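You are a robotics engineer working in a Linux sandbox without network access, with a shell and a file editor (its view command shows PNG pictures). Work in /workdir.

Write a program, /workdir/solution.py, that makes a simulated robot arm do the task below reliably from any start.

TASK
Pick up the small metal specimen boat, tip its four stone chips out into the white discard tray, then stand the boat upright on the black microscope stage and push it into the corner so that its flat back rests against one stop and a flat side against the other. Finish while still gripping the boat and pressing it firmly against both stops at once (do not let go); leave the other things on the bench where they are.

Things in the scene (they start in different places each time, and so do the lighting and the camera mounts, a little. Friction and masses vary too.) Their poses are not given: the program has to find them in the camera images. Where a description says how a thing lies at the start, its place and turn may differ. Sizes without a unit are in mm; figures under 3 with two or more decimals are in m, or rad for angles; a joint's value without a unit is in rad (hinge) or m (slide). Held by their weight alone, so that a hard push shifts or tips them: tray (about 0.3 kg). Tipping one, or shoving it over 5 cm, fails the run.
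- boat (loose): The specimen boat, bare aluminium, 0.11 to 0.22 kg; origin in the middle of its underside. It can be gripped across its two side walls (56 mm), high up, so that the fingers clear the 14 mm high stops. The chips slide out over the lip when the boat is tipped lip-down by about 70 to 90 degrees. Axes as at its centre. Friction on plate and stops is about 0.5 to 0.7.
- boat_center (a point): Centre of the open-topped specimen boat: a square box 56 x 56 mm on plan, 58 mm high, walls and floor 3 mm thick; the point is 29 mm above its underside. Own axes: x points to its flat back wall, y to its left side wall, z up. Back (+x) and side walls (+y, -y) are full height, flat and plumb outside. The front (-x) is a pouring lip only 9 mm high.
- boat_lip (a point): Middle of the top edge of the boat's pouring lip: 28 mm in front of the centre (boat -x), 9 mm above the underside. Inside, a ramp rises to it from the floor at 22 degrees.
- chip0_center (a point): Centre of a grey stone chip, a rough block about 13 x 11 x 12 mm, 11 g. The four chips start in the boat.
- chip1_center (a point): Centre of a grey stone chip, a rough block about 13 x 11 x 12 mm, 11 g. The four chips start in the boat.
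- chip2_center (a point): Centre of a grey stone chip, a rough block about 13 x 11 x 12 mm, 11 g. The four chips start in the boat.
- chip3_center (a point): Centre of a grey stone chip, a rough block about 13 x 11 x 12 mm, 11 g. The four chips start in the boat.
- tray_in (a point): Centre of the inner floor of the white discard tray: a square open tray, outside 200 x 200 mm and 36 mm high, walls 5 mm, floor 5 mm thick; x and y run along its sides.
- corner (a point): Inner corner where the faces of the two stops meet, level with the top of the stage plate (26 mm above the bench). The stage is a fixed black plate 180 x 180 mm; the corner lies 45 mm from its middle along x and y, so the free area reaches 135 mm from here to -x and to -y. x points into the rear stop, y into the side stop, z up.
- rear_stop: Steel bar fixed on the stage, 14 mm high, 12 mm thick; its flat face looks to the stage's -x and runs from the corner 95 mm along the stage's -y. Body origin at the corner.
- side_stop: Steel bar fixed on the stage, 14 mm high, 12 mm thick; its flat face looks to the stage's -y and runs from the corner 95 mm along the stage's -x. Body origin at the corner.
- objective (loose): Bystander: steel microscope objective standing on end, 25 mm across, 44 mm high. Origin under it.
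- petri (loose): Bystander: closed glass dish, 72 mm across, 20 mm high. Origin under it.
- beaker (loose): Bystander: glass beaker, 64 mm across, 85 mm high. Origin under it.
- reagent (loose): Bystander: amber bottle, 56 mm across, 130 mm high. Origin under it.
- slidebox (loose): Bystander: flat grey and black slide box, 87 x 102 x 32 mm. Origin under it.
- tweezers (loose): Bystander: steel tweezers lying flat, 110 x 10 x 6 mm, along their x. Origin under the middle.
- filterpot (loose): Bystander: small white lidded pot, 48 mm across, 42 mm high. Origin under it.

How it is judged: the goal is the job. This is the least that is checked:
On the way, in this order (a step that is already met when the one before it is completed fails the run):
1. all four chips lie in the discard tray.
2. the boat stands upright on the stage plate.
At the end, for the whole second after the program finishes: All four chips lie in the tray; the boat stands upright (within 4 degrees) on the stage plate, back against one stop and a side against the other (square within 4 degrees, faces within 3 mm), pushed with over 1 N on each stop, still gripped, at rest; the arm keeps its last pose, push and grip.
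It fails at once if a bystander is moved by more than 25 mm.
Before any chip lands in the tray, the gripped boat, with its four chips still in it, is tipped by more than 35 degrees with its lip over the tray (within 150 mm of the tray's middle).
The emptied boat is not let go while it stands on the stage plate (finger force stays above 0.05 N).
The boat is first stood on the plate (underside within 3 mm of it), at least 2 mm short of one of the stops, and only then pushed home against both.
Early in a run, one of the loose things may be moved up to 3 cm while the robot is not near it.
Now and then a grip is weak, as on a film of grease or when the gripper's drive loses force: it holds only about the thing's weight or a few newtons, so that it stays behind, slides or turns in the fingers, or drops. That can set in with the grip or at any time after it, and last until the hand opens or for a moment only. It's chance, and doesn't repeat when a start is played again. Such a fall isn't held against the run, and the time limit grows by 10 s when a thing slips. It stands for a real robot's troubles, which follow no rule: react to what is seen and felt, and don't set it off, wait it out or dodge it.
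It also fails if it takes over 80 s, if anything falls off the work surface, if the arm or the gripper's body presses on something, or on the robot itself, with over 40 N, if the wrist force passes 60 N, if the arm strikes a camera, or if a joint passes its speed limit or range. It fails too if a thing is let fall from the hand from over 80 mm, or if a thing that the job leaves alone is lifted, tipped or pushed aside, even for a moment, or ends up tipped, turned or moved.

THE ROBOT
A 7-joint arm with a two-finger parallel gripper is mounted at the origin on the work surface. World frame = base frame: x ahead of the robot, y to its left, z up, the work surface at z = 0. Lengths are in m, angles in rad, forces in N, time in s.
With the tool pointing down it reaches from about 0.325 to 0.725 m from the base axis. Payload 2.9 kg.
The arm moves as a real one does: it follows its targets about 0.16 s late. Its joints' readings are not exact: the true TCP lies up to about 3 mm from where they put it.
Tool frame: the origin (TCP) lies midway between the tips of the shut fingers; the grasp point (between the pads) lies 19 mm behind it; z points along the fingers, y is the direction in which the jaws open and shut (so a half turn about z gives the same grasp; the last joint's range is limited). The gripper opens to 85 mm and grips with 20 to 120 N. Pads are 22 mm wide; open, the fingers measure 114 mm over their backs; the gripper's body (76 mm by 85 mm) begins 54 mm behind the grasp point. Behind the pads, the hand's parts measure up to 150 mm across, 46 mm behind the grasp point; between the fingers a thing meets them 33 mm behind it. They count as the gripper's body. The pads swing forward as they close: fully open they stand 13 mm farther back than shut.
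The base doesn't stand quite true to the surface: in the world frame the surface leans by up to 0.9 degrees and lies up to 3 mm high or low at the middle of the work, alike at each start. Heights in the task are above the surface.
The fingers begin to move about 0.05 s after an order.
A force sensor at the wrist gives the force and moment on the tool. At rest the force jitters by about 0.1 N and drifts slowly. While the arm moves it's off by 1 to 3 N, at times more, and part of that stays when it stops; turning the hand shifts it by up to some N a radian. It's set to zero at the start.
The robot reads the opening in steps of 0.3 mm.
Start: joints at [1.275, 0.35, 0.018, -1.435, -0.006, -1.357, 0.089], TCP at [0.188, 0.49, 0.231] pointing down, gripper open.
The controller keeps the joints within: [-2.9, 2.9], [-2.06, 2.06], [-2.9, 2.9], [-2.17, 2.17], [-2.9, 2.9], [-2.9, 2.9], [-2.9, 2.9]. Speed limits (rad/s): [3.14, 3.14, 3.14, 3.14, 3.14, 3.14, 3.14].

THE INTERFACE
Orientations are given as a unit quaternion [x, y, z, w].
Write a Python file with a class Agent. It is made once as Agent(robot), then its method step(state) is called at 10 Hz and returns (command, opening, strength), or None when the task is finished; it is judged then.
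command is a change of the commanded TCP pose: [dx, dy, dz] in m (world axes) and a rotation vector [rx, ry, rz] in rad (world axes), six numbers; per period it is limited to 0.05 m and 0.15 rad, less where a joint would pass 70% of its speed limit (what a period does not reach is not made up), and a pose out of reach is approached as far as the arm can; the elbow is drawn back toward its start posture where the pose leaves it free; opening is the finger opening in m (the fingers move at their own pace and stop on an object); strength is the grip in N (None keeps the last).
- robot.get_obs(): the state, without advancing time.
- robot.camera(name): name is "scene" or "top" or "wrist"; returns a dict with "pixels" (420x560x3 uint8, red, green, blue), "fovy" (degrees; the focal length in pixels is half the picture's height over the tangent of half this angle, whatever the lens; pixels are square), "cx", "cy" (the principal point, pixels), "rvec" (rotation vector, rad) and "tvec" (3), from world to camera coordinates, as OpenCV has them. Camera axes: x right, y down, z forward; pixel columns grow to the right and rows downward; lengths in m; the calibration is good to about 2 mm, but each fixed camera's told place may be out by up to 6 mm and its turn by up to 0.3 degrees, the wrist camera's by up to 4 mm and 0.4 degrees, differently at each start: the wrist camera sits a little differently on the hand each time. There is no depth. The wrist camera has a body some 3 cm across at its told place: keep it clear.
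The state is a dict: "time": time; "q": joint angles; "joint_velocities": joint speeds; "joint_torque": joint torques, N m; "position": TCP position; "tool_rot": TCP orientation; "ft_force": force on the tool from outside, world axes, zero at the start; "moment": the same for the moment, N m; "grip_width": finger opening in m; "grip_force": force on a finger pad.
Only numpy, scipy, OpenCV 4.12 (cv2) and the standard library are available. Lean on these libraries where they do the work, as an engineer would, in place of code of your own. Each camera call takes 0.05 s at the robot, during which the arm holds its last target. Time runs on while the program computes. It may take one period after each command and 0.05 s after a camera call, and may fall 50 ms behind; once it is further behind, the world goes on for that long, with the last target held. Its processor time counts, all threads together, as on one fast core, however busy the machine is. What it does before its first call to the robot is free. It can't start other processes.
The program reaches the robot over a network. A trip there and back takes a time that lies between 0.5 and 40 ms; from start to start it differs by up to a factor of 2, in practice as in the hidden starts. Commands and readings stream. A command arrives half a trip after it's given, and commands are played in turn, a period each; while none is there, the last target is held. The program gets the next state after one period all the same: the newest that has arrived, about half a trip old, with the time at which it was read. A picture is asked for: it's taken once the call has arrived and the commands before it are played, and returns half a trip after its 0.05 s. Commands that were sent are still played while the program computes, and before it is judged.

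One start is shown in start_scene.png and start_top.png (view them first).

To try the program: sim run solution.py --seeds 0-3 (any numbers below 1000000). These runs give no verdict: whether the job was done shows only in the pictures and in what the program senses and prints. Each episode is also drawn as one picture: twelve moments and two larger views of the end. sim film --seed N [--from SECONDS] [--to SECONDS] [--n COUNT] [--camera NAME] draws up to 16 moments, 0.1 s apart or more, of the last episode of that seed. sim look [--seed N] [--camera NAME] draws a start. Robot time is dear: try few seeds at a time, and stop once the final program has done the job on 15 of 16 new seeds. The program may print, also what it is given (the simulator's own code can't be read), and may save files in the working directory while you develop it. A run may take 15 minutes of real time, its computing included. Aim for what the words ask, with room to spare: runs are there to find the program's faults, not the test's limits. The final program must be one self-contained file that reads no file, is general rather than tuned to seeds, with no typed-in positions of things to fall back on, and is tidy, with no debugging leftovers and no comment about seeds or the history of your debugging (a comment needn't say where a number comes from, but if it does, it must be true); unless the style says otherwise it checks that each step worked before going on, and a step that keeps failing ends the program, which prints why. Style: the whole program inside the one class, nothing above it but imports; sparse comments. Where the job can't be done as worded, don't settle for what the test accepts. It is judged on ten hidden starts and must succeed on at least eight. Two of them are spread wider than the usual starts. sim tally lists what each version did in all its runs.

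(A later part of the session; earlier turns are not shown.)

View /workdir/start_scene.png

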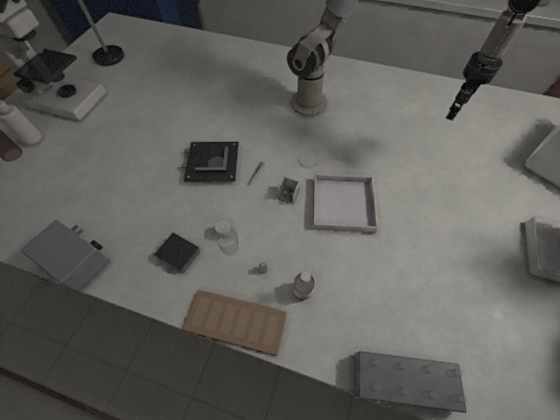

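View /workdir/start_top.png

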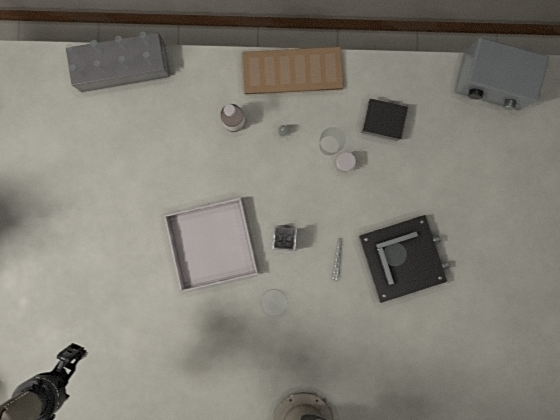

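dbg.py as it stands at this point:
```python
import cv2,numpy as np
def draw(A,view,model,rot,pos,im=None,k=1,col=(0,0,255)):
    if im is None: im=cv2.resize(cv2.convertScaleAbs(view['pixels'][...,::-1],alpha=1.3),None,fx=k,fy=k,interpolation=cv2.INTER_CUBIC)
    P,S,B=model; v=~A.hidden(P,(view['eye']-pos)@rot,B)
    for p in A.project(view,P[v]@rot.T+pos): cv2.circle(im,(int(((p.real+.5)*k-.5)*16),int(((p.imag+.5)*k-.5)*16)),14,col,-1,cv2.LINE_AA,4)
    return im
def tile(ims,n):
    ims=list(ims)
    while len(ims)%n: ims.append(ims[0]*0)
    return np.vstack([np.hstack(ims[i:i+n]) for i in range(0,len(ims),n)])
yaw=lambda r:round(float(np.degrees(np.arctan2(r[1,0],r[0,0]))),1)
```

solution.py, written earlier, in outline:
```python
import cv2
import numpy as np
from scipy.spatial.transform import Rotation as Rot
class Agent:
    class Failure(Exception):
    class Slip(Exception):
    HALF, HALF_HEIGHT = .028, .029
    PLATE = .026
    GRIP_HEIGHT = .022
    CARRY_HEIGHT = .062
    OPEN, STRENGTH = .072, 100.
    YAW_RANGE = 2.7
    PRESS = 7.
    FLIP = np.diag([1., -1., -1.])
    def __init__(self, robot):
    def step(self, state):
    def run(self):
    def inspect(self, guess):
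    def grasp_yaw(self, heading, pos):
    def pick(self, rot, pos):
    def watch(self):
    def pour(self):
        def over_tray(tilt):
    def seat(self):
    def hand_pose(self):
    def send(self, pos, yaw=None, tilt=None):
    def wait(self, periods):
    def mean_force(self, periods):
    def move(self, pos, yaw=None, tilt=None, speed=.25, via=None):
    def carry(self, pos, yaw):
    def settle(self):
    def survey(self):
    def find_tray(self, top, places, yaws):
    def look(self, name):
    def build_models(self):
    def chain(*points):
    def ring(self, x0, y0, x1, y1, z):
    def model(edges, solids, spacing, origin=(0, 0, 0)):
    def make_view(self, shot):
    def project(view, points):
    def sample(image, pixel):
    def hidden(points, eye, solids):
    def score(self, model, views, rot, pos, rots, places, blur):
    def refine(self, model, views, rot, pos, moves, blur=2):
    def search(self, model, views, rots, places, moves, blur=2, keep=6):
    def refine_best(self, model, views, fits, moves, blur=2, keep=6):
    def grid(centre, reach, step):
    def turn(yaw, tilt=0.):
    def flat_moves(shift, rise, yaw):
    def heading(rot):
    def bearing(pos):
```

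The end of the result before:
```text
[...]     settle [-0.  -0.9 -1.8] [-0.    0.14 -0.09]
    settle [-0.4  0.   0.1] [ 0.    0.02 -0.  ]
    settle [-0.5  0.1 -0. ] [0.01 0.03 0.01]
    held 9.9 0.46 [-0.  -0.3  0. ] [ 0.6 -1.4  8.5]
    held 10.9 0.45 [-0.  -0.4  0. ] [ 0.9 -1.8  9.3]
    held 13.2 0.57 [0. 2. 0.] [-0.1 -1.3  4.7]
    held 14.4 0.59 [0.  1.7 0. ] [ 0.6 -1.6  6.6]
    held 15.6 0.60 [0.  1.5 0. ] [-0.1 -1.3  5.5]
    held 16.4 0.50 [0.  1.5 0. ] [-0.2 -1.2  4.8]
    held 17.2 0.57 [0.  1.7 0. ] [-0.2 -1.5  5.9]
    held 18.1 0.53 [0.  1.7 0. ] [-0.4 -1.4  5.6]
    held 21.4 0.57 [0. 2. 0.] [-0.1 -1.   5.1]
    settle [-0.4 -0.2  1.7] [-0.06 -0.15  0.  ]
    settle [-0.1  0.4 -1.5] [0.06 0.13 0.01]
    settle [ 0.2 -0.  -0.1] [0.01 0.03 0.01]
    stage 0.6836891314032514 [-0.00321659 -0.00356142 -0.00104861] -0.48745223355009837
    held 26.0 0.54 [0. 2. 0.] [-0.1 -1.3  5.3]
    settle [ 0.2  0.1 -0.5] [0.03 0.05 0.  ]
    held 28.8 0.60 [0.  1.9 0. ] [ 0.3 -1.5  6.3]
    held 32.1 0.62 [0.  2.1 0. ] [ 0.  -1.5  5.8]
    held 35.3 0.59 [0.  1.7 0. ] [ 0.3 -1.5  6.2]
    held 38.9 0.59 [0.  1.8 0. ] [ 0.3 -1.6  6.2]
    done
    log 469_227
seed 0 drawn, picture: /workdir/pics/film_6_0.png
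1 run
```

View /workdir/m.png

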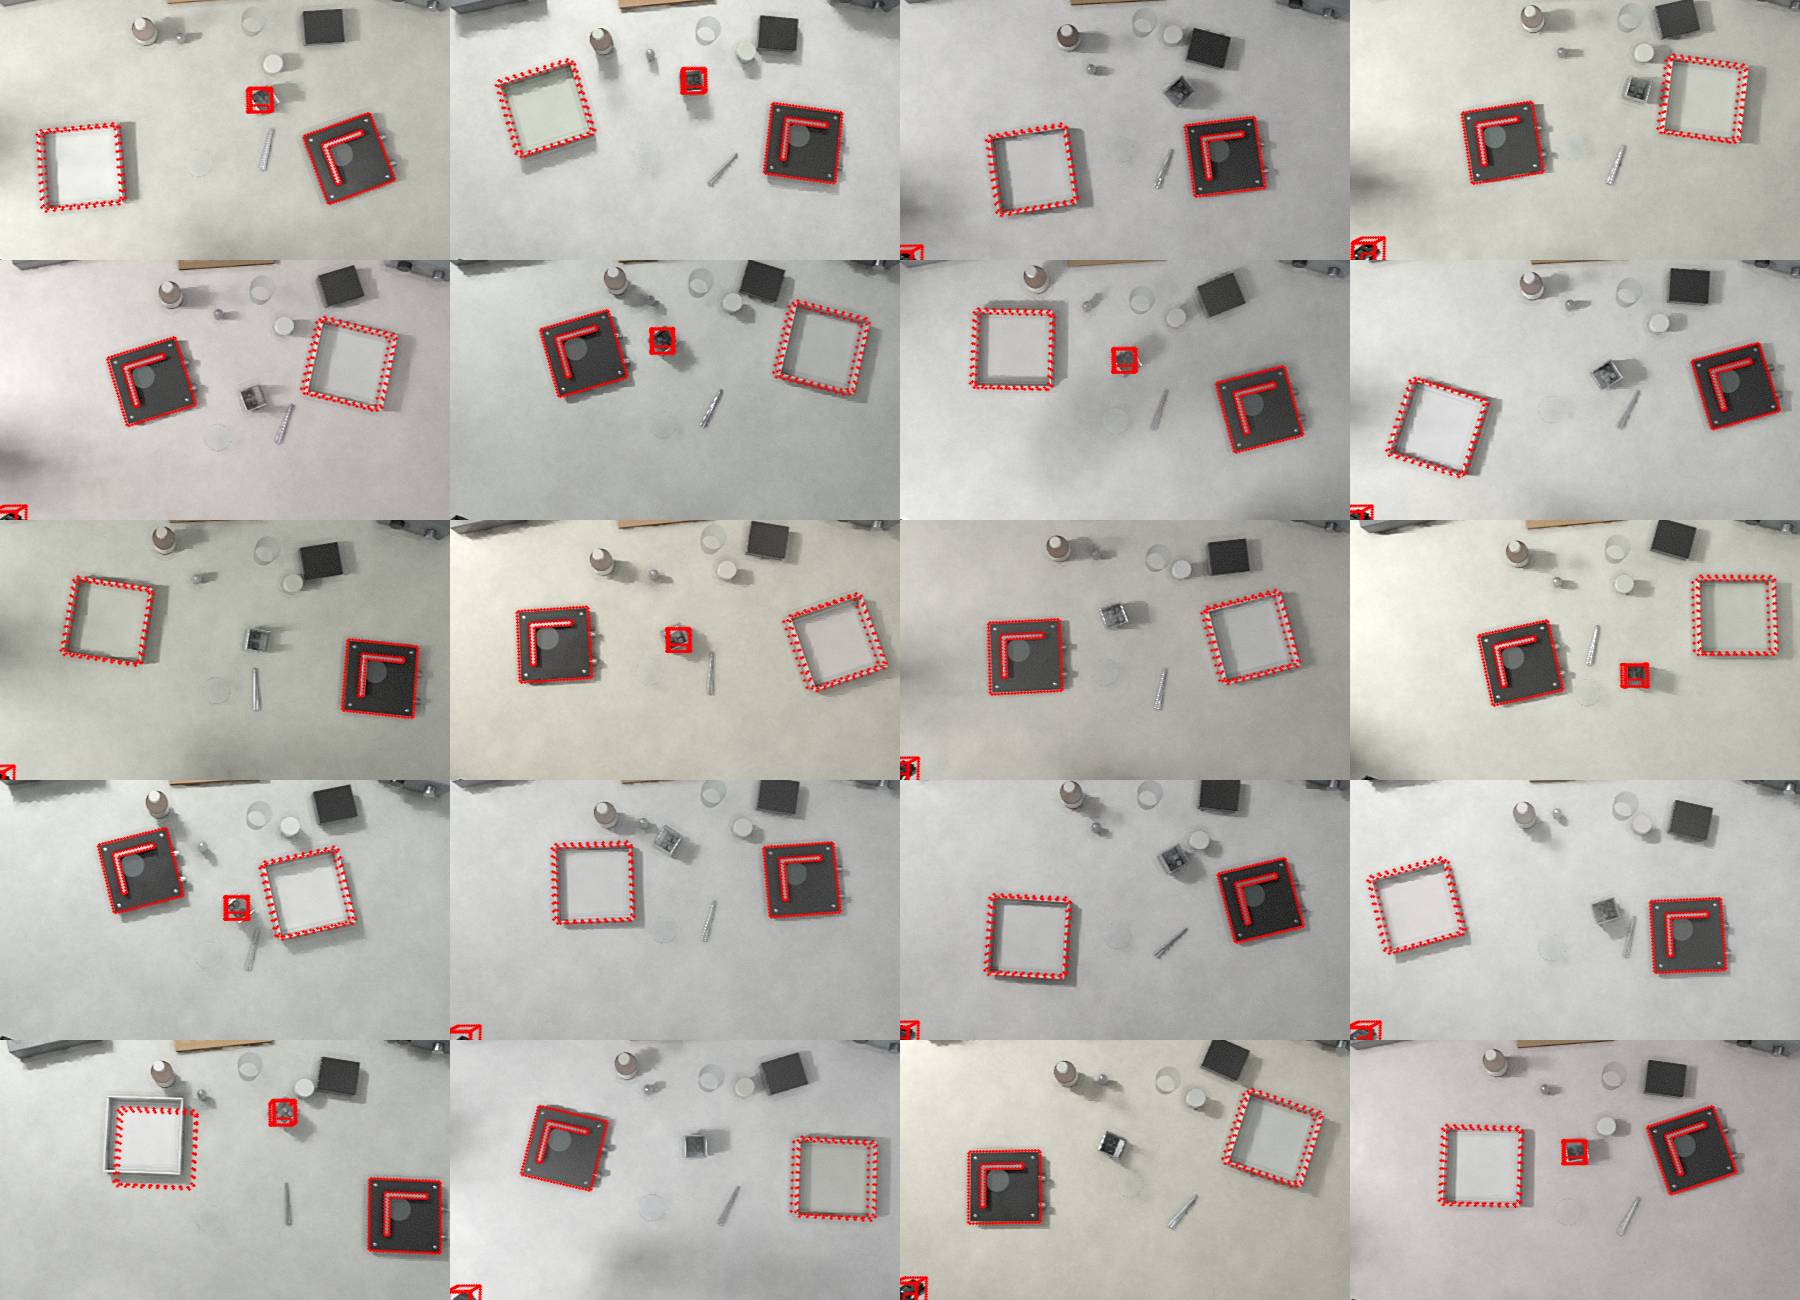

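```bash
cd /workdir; cat > show.py <<'E'
from solution import *; from dbg import *; import pickle,sys
np.set_printoptions(precision=2,suppress=True,linewidth=190)
D=pickle.load(open('d/r_%s.pkl'%sys.argv[1],'rb'));A=Agent(None);out=[]
t0,t1=map(float,sys.argv[2:4]) if len(sys.argv)>2 else (0,99)
P=[p for p in D['P'] if t0<=p['t']<=t1]
P=P[::max(1,-(-len(P)//20))]
for i,p in enumerate(P):
    v=A.make_view(p['shot'])
    if p['name']=='wrist' and p['held'] is not None: im=draw(A,{**v,**D['mount']},A.boat_model,*p['held'][:2])
    else: im=cv2.convertScaleAbs(v['pixels'][...,::-1],alpha=1.3)
    cv2.putText(im,'%.1f'%p['t'],(5,25),0,.8,(0,255,255),2);out.append(im)
cv2.imwrite('m.png',tile(out,4))
if len(sys.argv)>4:
  for s in D['L'][::int(sys.argv[4])]:
    if t0<=s['time']<=t1: r=D['stage'][0];print('%.1f'%s['time'],(s['cp']-D['stage'][1])@r*1e3,(s['position']-D['stage'][1])@r*1e3,'%.0f'%np.degrees(s['tilt']),s['ft_force']@r,s['moment']@r,'%.1f %.1f'%(s['grip_width']*1e3,s['grip_force']))
E
python3 show.py 469_227 8.8 11 1;python3 show.py 469_227 26 41 2;python3 show.py 469_227
```

View /workdir/m.png

View /workdir/pics/film_6_0.png

```text
8.8 [160.34 111.34  -6.47] [160.65 111.13  -4.55] 0 [ 0.    0.29 -0.58] [ 0.02  0.01 -0.01] 71.9 0.0
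8.9 [160.34 111.34  -6.47] [160.68 111.1   -5.86] 0 [-0.11  0.16  0.13] [ 0.01  0.01 -0.  ] 71.9 0.0
9.0 [160.34 111.34  -6.47] [160.75 111.08  -6.3 ] 0 [-0.16  0.05  0.13] [ 0.01  0.02 -0.01] 71.9 0.0
9.1 [160.34 111.34  -6.47] [160.75 111.12  -6.47] 0 [-0.17  0.13  0.17] [0.01 0.01 0.01] 71.9 0.0
9.2 [160.34 111.34  -6.47] [160.72 111.12  -6.54] 0 [-0.26 -0.02 -0.08] [ 0.02  0.01 -0.01] 68.6 0.0
9.3 [160.34 111.34  -6.47] [160.37 111.26  -5.92] 0 [-0.18 -0.55 -1.49] [-0.02  0.16 -0.  ] 54.6 101.9
9.4 [160.34 111.34  -6.47] [160.71 111.23  -6.12] 0 [-0.42  1.05 12.52] [-0.12 -0.02  0.  ] 54.6 107.8
9.5 [160.34 111.34  -6.47] [160.73 111.25  -6.11] 0 [-0.18  0.77  8.79] [-0.11 -0.03  0.02] 54.6 107.4
9.6 [160.34 111.34  -6.47] [160.73 111.25  -6.12] 0 [-0.11  0.99  8.35] [-0.03 -0.02  0.01] 54.6 107.5
9.7 [160.34 111.34  -6.47] [160.69 111.22  -6.12] 0 [-0.64  1.01  8.56] [-0.04  0.02 -0.  ] 54.6 107.4
9.8 [160.34 111.34  -6.47] [160.72 111.25  -6.14] 0 [-0.58  0.9   8.83] [-0.04  0.01  0.  ] 54.6 107.4
9.9 [160.34 111.34  -4.6 ] [160.74 111.21  -6.09] 0 [-0.51  0.95  9.08] [-0.05  0.01 -0.01] 54.6 107.4
10.1 [160.34 111.34   0.78] [160.72 111.22  -6.12] 0 [-0.63  1.09  9.38] [-0.03 -0.    0.  ] 54.6 107.4
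10.2 [160.34 111.34   9.03] [160.7  111.22  -6.11] 0 [-0.69  0.98  9.52] [-0.04 -0.    0.01] 54.6 107.4
10.3 [160.34 111.34  19.14] [160.39 111.42  -6.  ] 0 [ 1.27 -0.78  1.8 ] [-0.21 -0.3   0.01] 54.6 107.0
10.4 [160.34 111.34  29.91] [156.15 112.74  -3.17] 0 [-0.62  0.11 -3.58] [-0.01  0.06 -0.01] 54.6 106.2
10.5 [160.34 111.34  40.03] [156.25 112.72   6.94] 0 [ 0.23  0.03 -2.55] [0.   0.01 0.  ] 54.6 106.2
10.6 [160.34 111.34  48.28] [158.96 111.69  19.44] 0 [-0.05 -0.07 -1.85] [-0.01  0.01 -0.  ] 54.6 106.2
10.7 [160.34 111.34  53.66] [160.26 111.23  31.14] 0 [ 0.35 -0.19 -1.4 ] [ 0.    0.03 -0.  ] 54.6 106.2
10.8 [160.34 111.34  55.53] [160.54 111.12  40.96] 0 [-0.74 -0.14 -1.96] [ 0.01  0.02 -0.01] 54.6 106.2
10.9 [160.05 113.74  55.54] [160.7  111.14  48.29] 0 [-0.07  0.07 -1.7 ] [-0.    0.02 -0.02] 54.6 106.2
26.0 [-47.34 -46.97  53.75] [-48.2  -47.91  58.11] 0 [ 0.    0.08 -1.61] [ 0.    0.03 -0.01] 54.6 111.9
26.4 [-44.18 -42.02  33.21] [-47.5  -47.57  56.21] 0 [-0.15 -0.39 -1.51] [-0.01  0.03  0.01] 54.6 111.9
26.6 [-43.53 -41.    28.95] [-44.68 -44.05  42.95] 0 [-0.12  0.43 -1.74] [ 0.01  0.02 -0.  ] 54.6 111.9
26.8 [-43.53 -41.    28.95] [-43.67 -41.28  31.67] 0 [-0.12 -0.1  -2.19] [-0.    0.01 -0.  ] 54.6 111.9
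27.0 [-43.53 -41.    28.95] [-43.71 -41.05  29.43] 0 [-0.07 -0.15 -1.78] [0.   0.01 0.01] 54.6 111.9
27.2 [-43.53 -41.    28.95] [-44.   -40.72  28.07] 0 [-0.07  0.1  -1.9 ] [0.01 0.01 0.  ] 54.6 111.9
27.4 [-43.53 -41.    27.95] [-44.27 -40.44  26.87] 0 [ 0.17 -0.04 -1.82] [-0.   -0.    0.01] 54.6 111.9
27.6 [-43.53 -41.    26.95] [-44.18 -40.51  26.57] 0 [ 0.15  0.15 -1.71] [ 0.02 -0.   -0.  ] 54.6 111.9
27.8 [-43.53 -41.    25.95] [-43.85 -40.75  26.81] 0 [ 0.14  0.12 -1.78] [0.   0.01 0.  ] 54.6 111.9
28.0 [-43.53 -41.    24.95] [-43.76 -40.84  26.22] 0 [-0.1   0.05 -1.87] [0.   0.01 0.  ] 54.6 111.9
28.2 [-43.53 -41.    23.95] [-43.73 -40.88  25.34] 0 [ 0.    0.34 -1.91] [0.01 0.02 0.  ] 54.6 111.9
28.4 [-43.53 -41.    23.45] [-43.67 -41.09  24.7 ] 0 [-0.25  0.49  0.94] [0.04 0.   0.01] 54.6 111.9
28.6 [-43.53 -41.    23.45] [-43.74 -41.09  24.59] 0 [-0.43  0.83  4.44] [ 0.03 -0.04 -0.  ] 54.6 112.5
28.8 [-43.52 -40.5   23.67] [-43.78 -41.12  24.57] 0 [-0.39  1.04  6.01] [ 0.02 -0.07 -0.  ] 54.6 112.7
29.1 [-43.51 -39.5   24.05] [-43.74 -41.05  24.57] 0 [-0.29  0.3   4.8 ] [-0.05 -0.04 -0.01] 54.6 112.8
29.3 [-43.5  -38.5   24.38] [-43.65 -40.86  24.49] 0 [-0.87 -0.96  4.27] [-0.33  0.04 -0.05] 54.6 112.8
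29.5 [-43.5  -37.5   24.65] [-43.34 -39.32  24.53] 0 [ 0.21 -1.11  3.64] [-0.38 -0.14 -0.03] 54.6 112.7
29.7 [-43.49 -36.5   24.87] [-43.38 -37.84  24.57] 0 [ 0.16 -0.93  2.84] [-0.34 -0.17 -0.03] 54.6 112.7
29.9 [-43.48 -35.5   25.01] [-43.61 -36.45  24.6 ] 0 [ 0.4  -0.44  2.  ] [-0.25 -0.14 -0.01] 54.6 112.7
30.1 [-43.47 -34.5   25.08] [-43.9  -35.22  24.67] 0 [ 0.32 -0.6   1.1 ] [-0.18 -0.1  -0.02] 54.6 112.7
30.3 [-43.46 -33.5   25.07] [-43.91 -34.24  24.68] 0 [ 0.19 -0.31 -0.  ] [-0.11 -0.04 -0.02] 54.6 112.6
30.5 [-43.45 -32.5   24.95] [-43.88 -33.26  24.71] 0 [ 0.15 -0.18 -1.2 ] [-0.05 -0.01  0.02] 54.6 112.4
30.7 [-43.44 -31.5   24.79] [-43.8  -32.35  24.74] 0 [ 0.12 -0.11 -1.61] [-0.01  0.01 -0.01] 54.6 112.3
30.9 [-43.44 -30.5   24.62] [-43.74 -31.56  24.75] 0 [ 0.13 -0.02 -1.61] [ 0.    0.   -0.02] 54.6 112.2
31.1 [-43.43 -29.5   24.45] [-43.63 -30.65  24.69] 0 [-0.02 -0.14 -1.63] [0.   0.02 0.  ] 54.6 112.2
31.3 [-43.42 -28.5   24.29] [-43.64 -29.78  24.62] 0 [ 0.32 -0.05 -1.57] [-0.03 -0.01 -0.  ] 54.6 112.2
31.5 [-43.41 -27.5   24.15] [-43.66 -29.32  24.63] 0 [ 0.34 -1.33 -1.42] [-0.28 -0.02  0.  ] 54.6 112.2
31.7 [-43.41 -27.    24.06] [-43.73 -29.24  24.69] 0 [ 0.67 -4.09 -2.08] [-0.88 -0.09  0.01] 54.6 112.2
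31.9 [-43.41 -27.    24.06] [-44.53 -29.19  24.78] 0 [ 0.95 -4.27 -1.46] [-0.91 -0.17  0.  ] 54.6 112.2
32.1 [-42.91 -27.13  23.97] [-44.72 -29.17  24.75] 0 [ 0.4  -6.26 -1.77] [-1.33 -0.03  0.02] 54.6 112.2
32.3 [-41.91 -27.43  23.79] [-44.71 -29.14  24.71] 0 [ 0.26 -6.52 -1.61] [-1.37  0.    0.02] 54.6 112.1
32.5 [-40.91 -27.7   23.66] [-44.7  -29.16  24.74] 0 [ 0.14 -6.16 -0.97] [-1.31  0.03  0.01] 54.6 112.0
32.7 [-39.91 -27.96  23.57] [-44.72 -29.15  24.7 ] 0 [ 0.15 -5.97 -0.58] [-1.26  0.03  0.02] 54.6 112.0
32.9 [-38.92 -28.21  23.49] [-44.7  -29.15  24.7 ] 0 [-0.04 -5.97 -0.61] [-1.24  0.06  0.01] 54.6 112.0
33.1 [-37.92 -28.41  23.31] [-44.36 -29.17  24.77] 0 [-0.46 -4.96 -2.03] [-1.06  0.19  0.06] 54.6 112.1
33.3 [-36.92 -28.58  23.12] [-39.98 -29.12  25.39] 0 [-0.18 -5.17 -1.4 ] [-1.09  0.16  0.1 ] 54.6 112.0
33.5 [-35.92 -28.74  23.05] [-38.25 -29.16  24.46] 0 [-1.1  -4.33  0.24] [-1.02  0.18  0.13] 54.6 112.0
33.7 [-34.92 -28.72  23.36] [-37.29 -29.27  24.4 ] 0 [-1.79 -2.36  5.54] [-0.69  0.22  0.06] 54.6 112.7
33.9 [-33.92 -28.66  23.82] [-36.21 -29.25  24.41] 0 [-1.85 -2.04  5.86] [-0.62  0.22  0.05] 54.6 112.8
34.1 [-32.92 -28.63  24.17] [-35.35 -29.27  24.47] 0 [-1.73 -2.63  4.81] [-0.68  0.21  0.07] 54.6 112.8
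34.3 [-31.92 -28.61  24.53] [-34.22 -29.27  24.46] 0 [-1.56 -2.61  5.02] [-0.71  0.21  0.05] 54.6 112.8
34.5 [-30.92 -28.61  24.86] [-33.31 -29.25  24.48] 0 [-1.64 -2.76  4.41] [-0.77  0.22  0.07] 54.6 112.8
34.7 [-29.92 -28.71  25.04] [-32.62 -29.2   24.58] 0 [-2.51 -4.22  2.44] [-1.05  0.43  0.1 ] 54.6 112.6
34.9 [-29.42 -28.77  25.09] [-32.54 -29.21  24.63] 0 [-3.9  -4.4   2.02] [-1.09  0.73  0.12] 54.6 112.5
35.1 [-29.42 -28.77  25.09] [-32.53 -29.24  24.68] 0 [-4.67 -4.08  2.47] [-1.05  0.88  0.16] 54.6 112.5
35.3 [-29.35 -28.67  25.18] [-32.48 -29.23  24.7 ] 0 [-5.07 -4.28  2.64] [-1.05  0.94  0.15] 54.6 112.4
35.6 [-29.22 -28.47  25.35] [-32.46 -29.21  24.7 ] 0 [-5.33 -4.54  2.54] [-1.11  0.99  0.13] 54.6 112.4
35.8 [-29.1  -28.3   25.52] [-32.47 -29.19  24.7 ] 0 [-5.32 -4.72  2.62] [-1.15  1.    0.16] 54.6 112.4
36.0 [-28.99 -28.14  25.68] [-32.5  -29.19  24.69] 0 [-5.52 -4.97  2.57] [-1.19  1.01  0.16] 54.6 112.5
36.2 [-28.89 -28.01  25.85] [-32.48 -29.21  24.73] 0 [-5.62 -5.46  2.49] [-1.26  1.02  0.17] 54.6 112.4
36.4 [-28.79 -27.9   26.  ] [-32.47 -29.18  24.74] 0 [-5.64 -5.51  2.28] [-1.31  1.03  0.19] 54.6 112.4
36.6 [-28.69 -27.82  26.15] [-32.46 -29.18  24.72] 0 [-5.63 -5.86  2.25] [-1.37  1.02  0.19] 54.6 112.4
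36.8 [-28.6  -27.76  26.28] [-32.48 -29.16  24.74] 0 [-5.69 -6.22  2.17] [-1.41  1.05  0.18] 54.6 112.4
37.0 [-28.49 -27.71  26.41] [-32.46 -29.17  24.76] 0 [-5.55 -6.4   2.07] [-1.46  1.05  0.2 ] 54.6 112.4
37.2 [-28.4  -27.69  26.53] [-32.43 -29.13  24.74] 0 [-5.58 -6.75  1.94] [-1.52  1.04  0.21] 54.6 112.4
37.4 [-28.29 -27.69  26.65] [-32.44 -29.17  24.77] 0 [-5.56 -6.93  1.87] [-1.57  1.05  0.2 ] 54.6 112.4
37.6 [-28.2  -27.72  26.75] [-32.47 -29.15  24.77] 0 [-5.69 -7.3   1.71] [-1.64  1.04  0.2 ] 54.6 112.4
37.8 [-28.12 -27.76  26.73] [-32.44 -29.14  24.79] 0 [-6.08 -7.46  0.19] [-1.69  1.15  0.22] 54.6 112.3
38.0 [-28.12 -27.76  26.73] [-32.41 -29.15  24.82] 0 [-6.13 -7.67 -0.25] [-1.73  1.2   0.22] 54.6 112.3
38.2 [-28.12 -27.76  26.73] [-32.4  -29.13  24.81] 0 [-6.3  -7.82 -0.21] [-1.75  1.22  0.23] 54.6 112.3
38.4 [-28.12 -27.76  26.73] [-32.37 -29.14  24.84] 0 [-6.14 -7.75  0.05] [-1.7   1.22  0.2 ] 54.6 112.3
38.6 [-28.12 -27.76  26.73] [-32.39 -29.15  24.86] 0 [-6.3  -7.7   0.03] [-1.72  1.24  0.22] 54.6 112.3
38.8 [-28.12 -27.76  26.73] [-32.39 -29.13  24.84] 0 [-6.46 -7.72  0.05] [-1.73  1.25  0.21] 54.6 112.3
```

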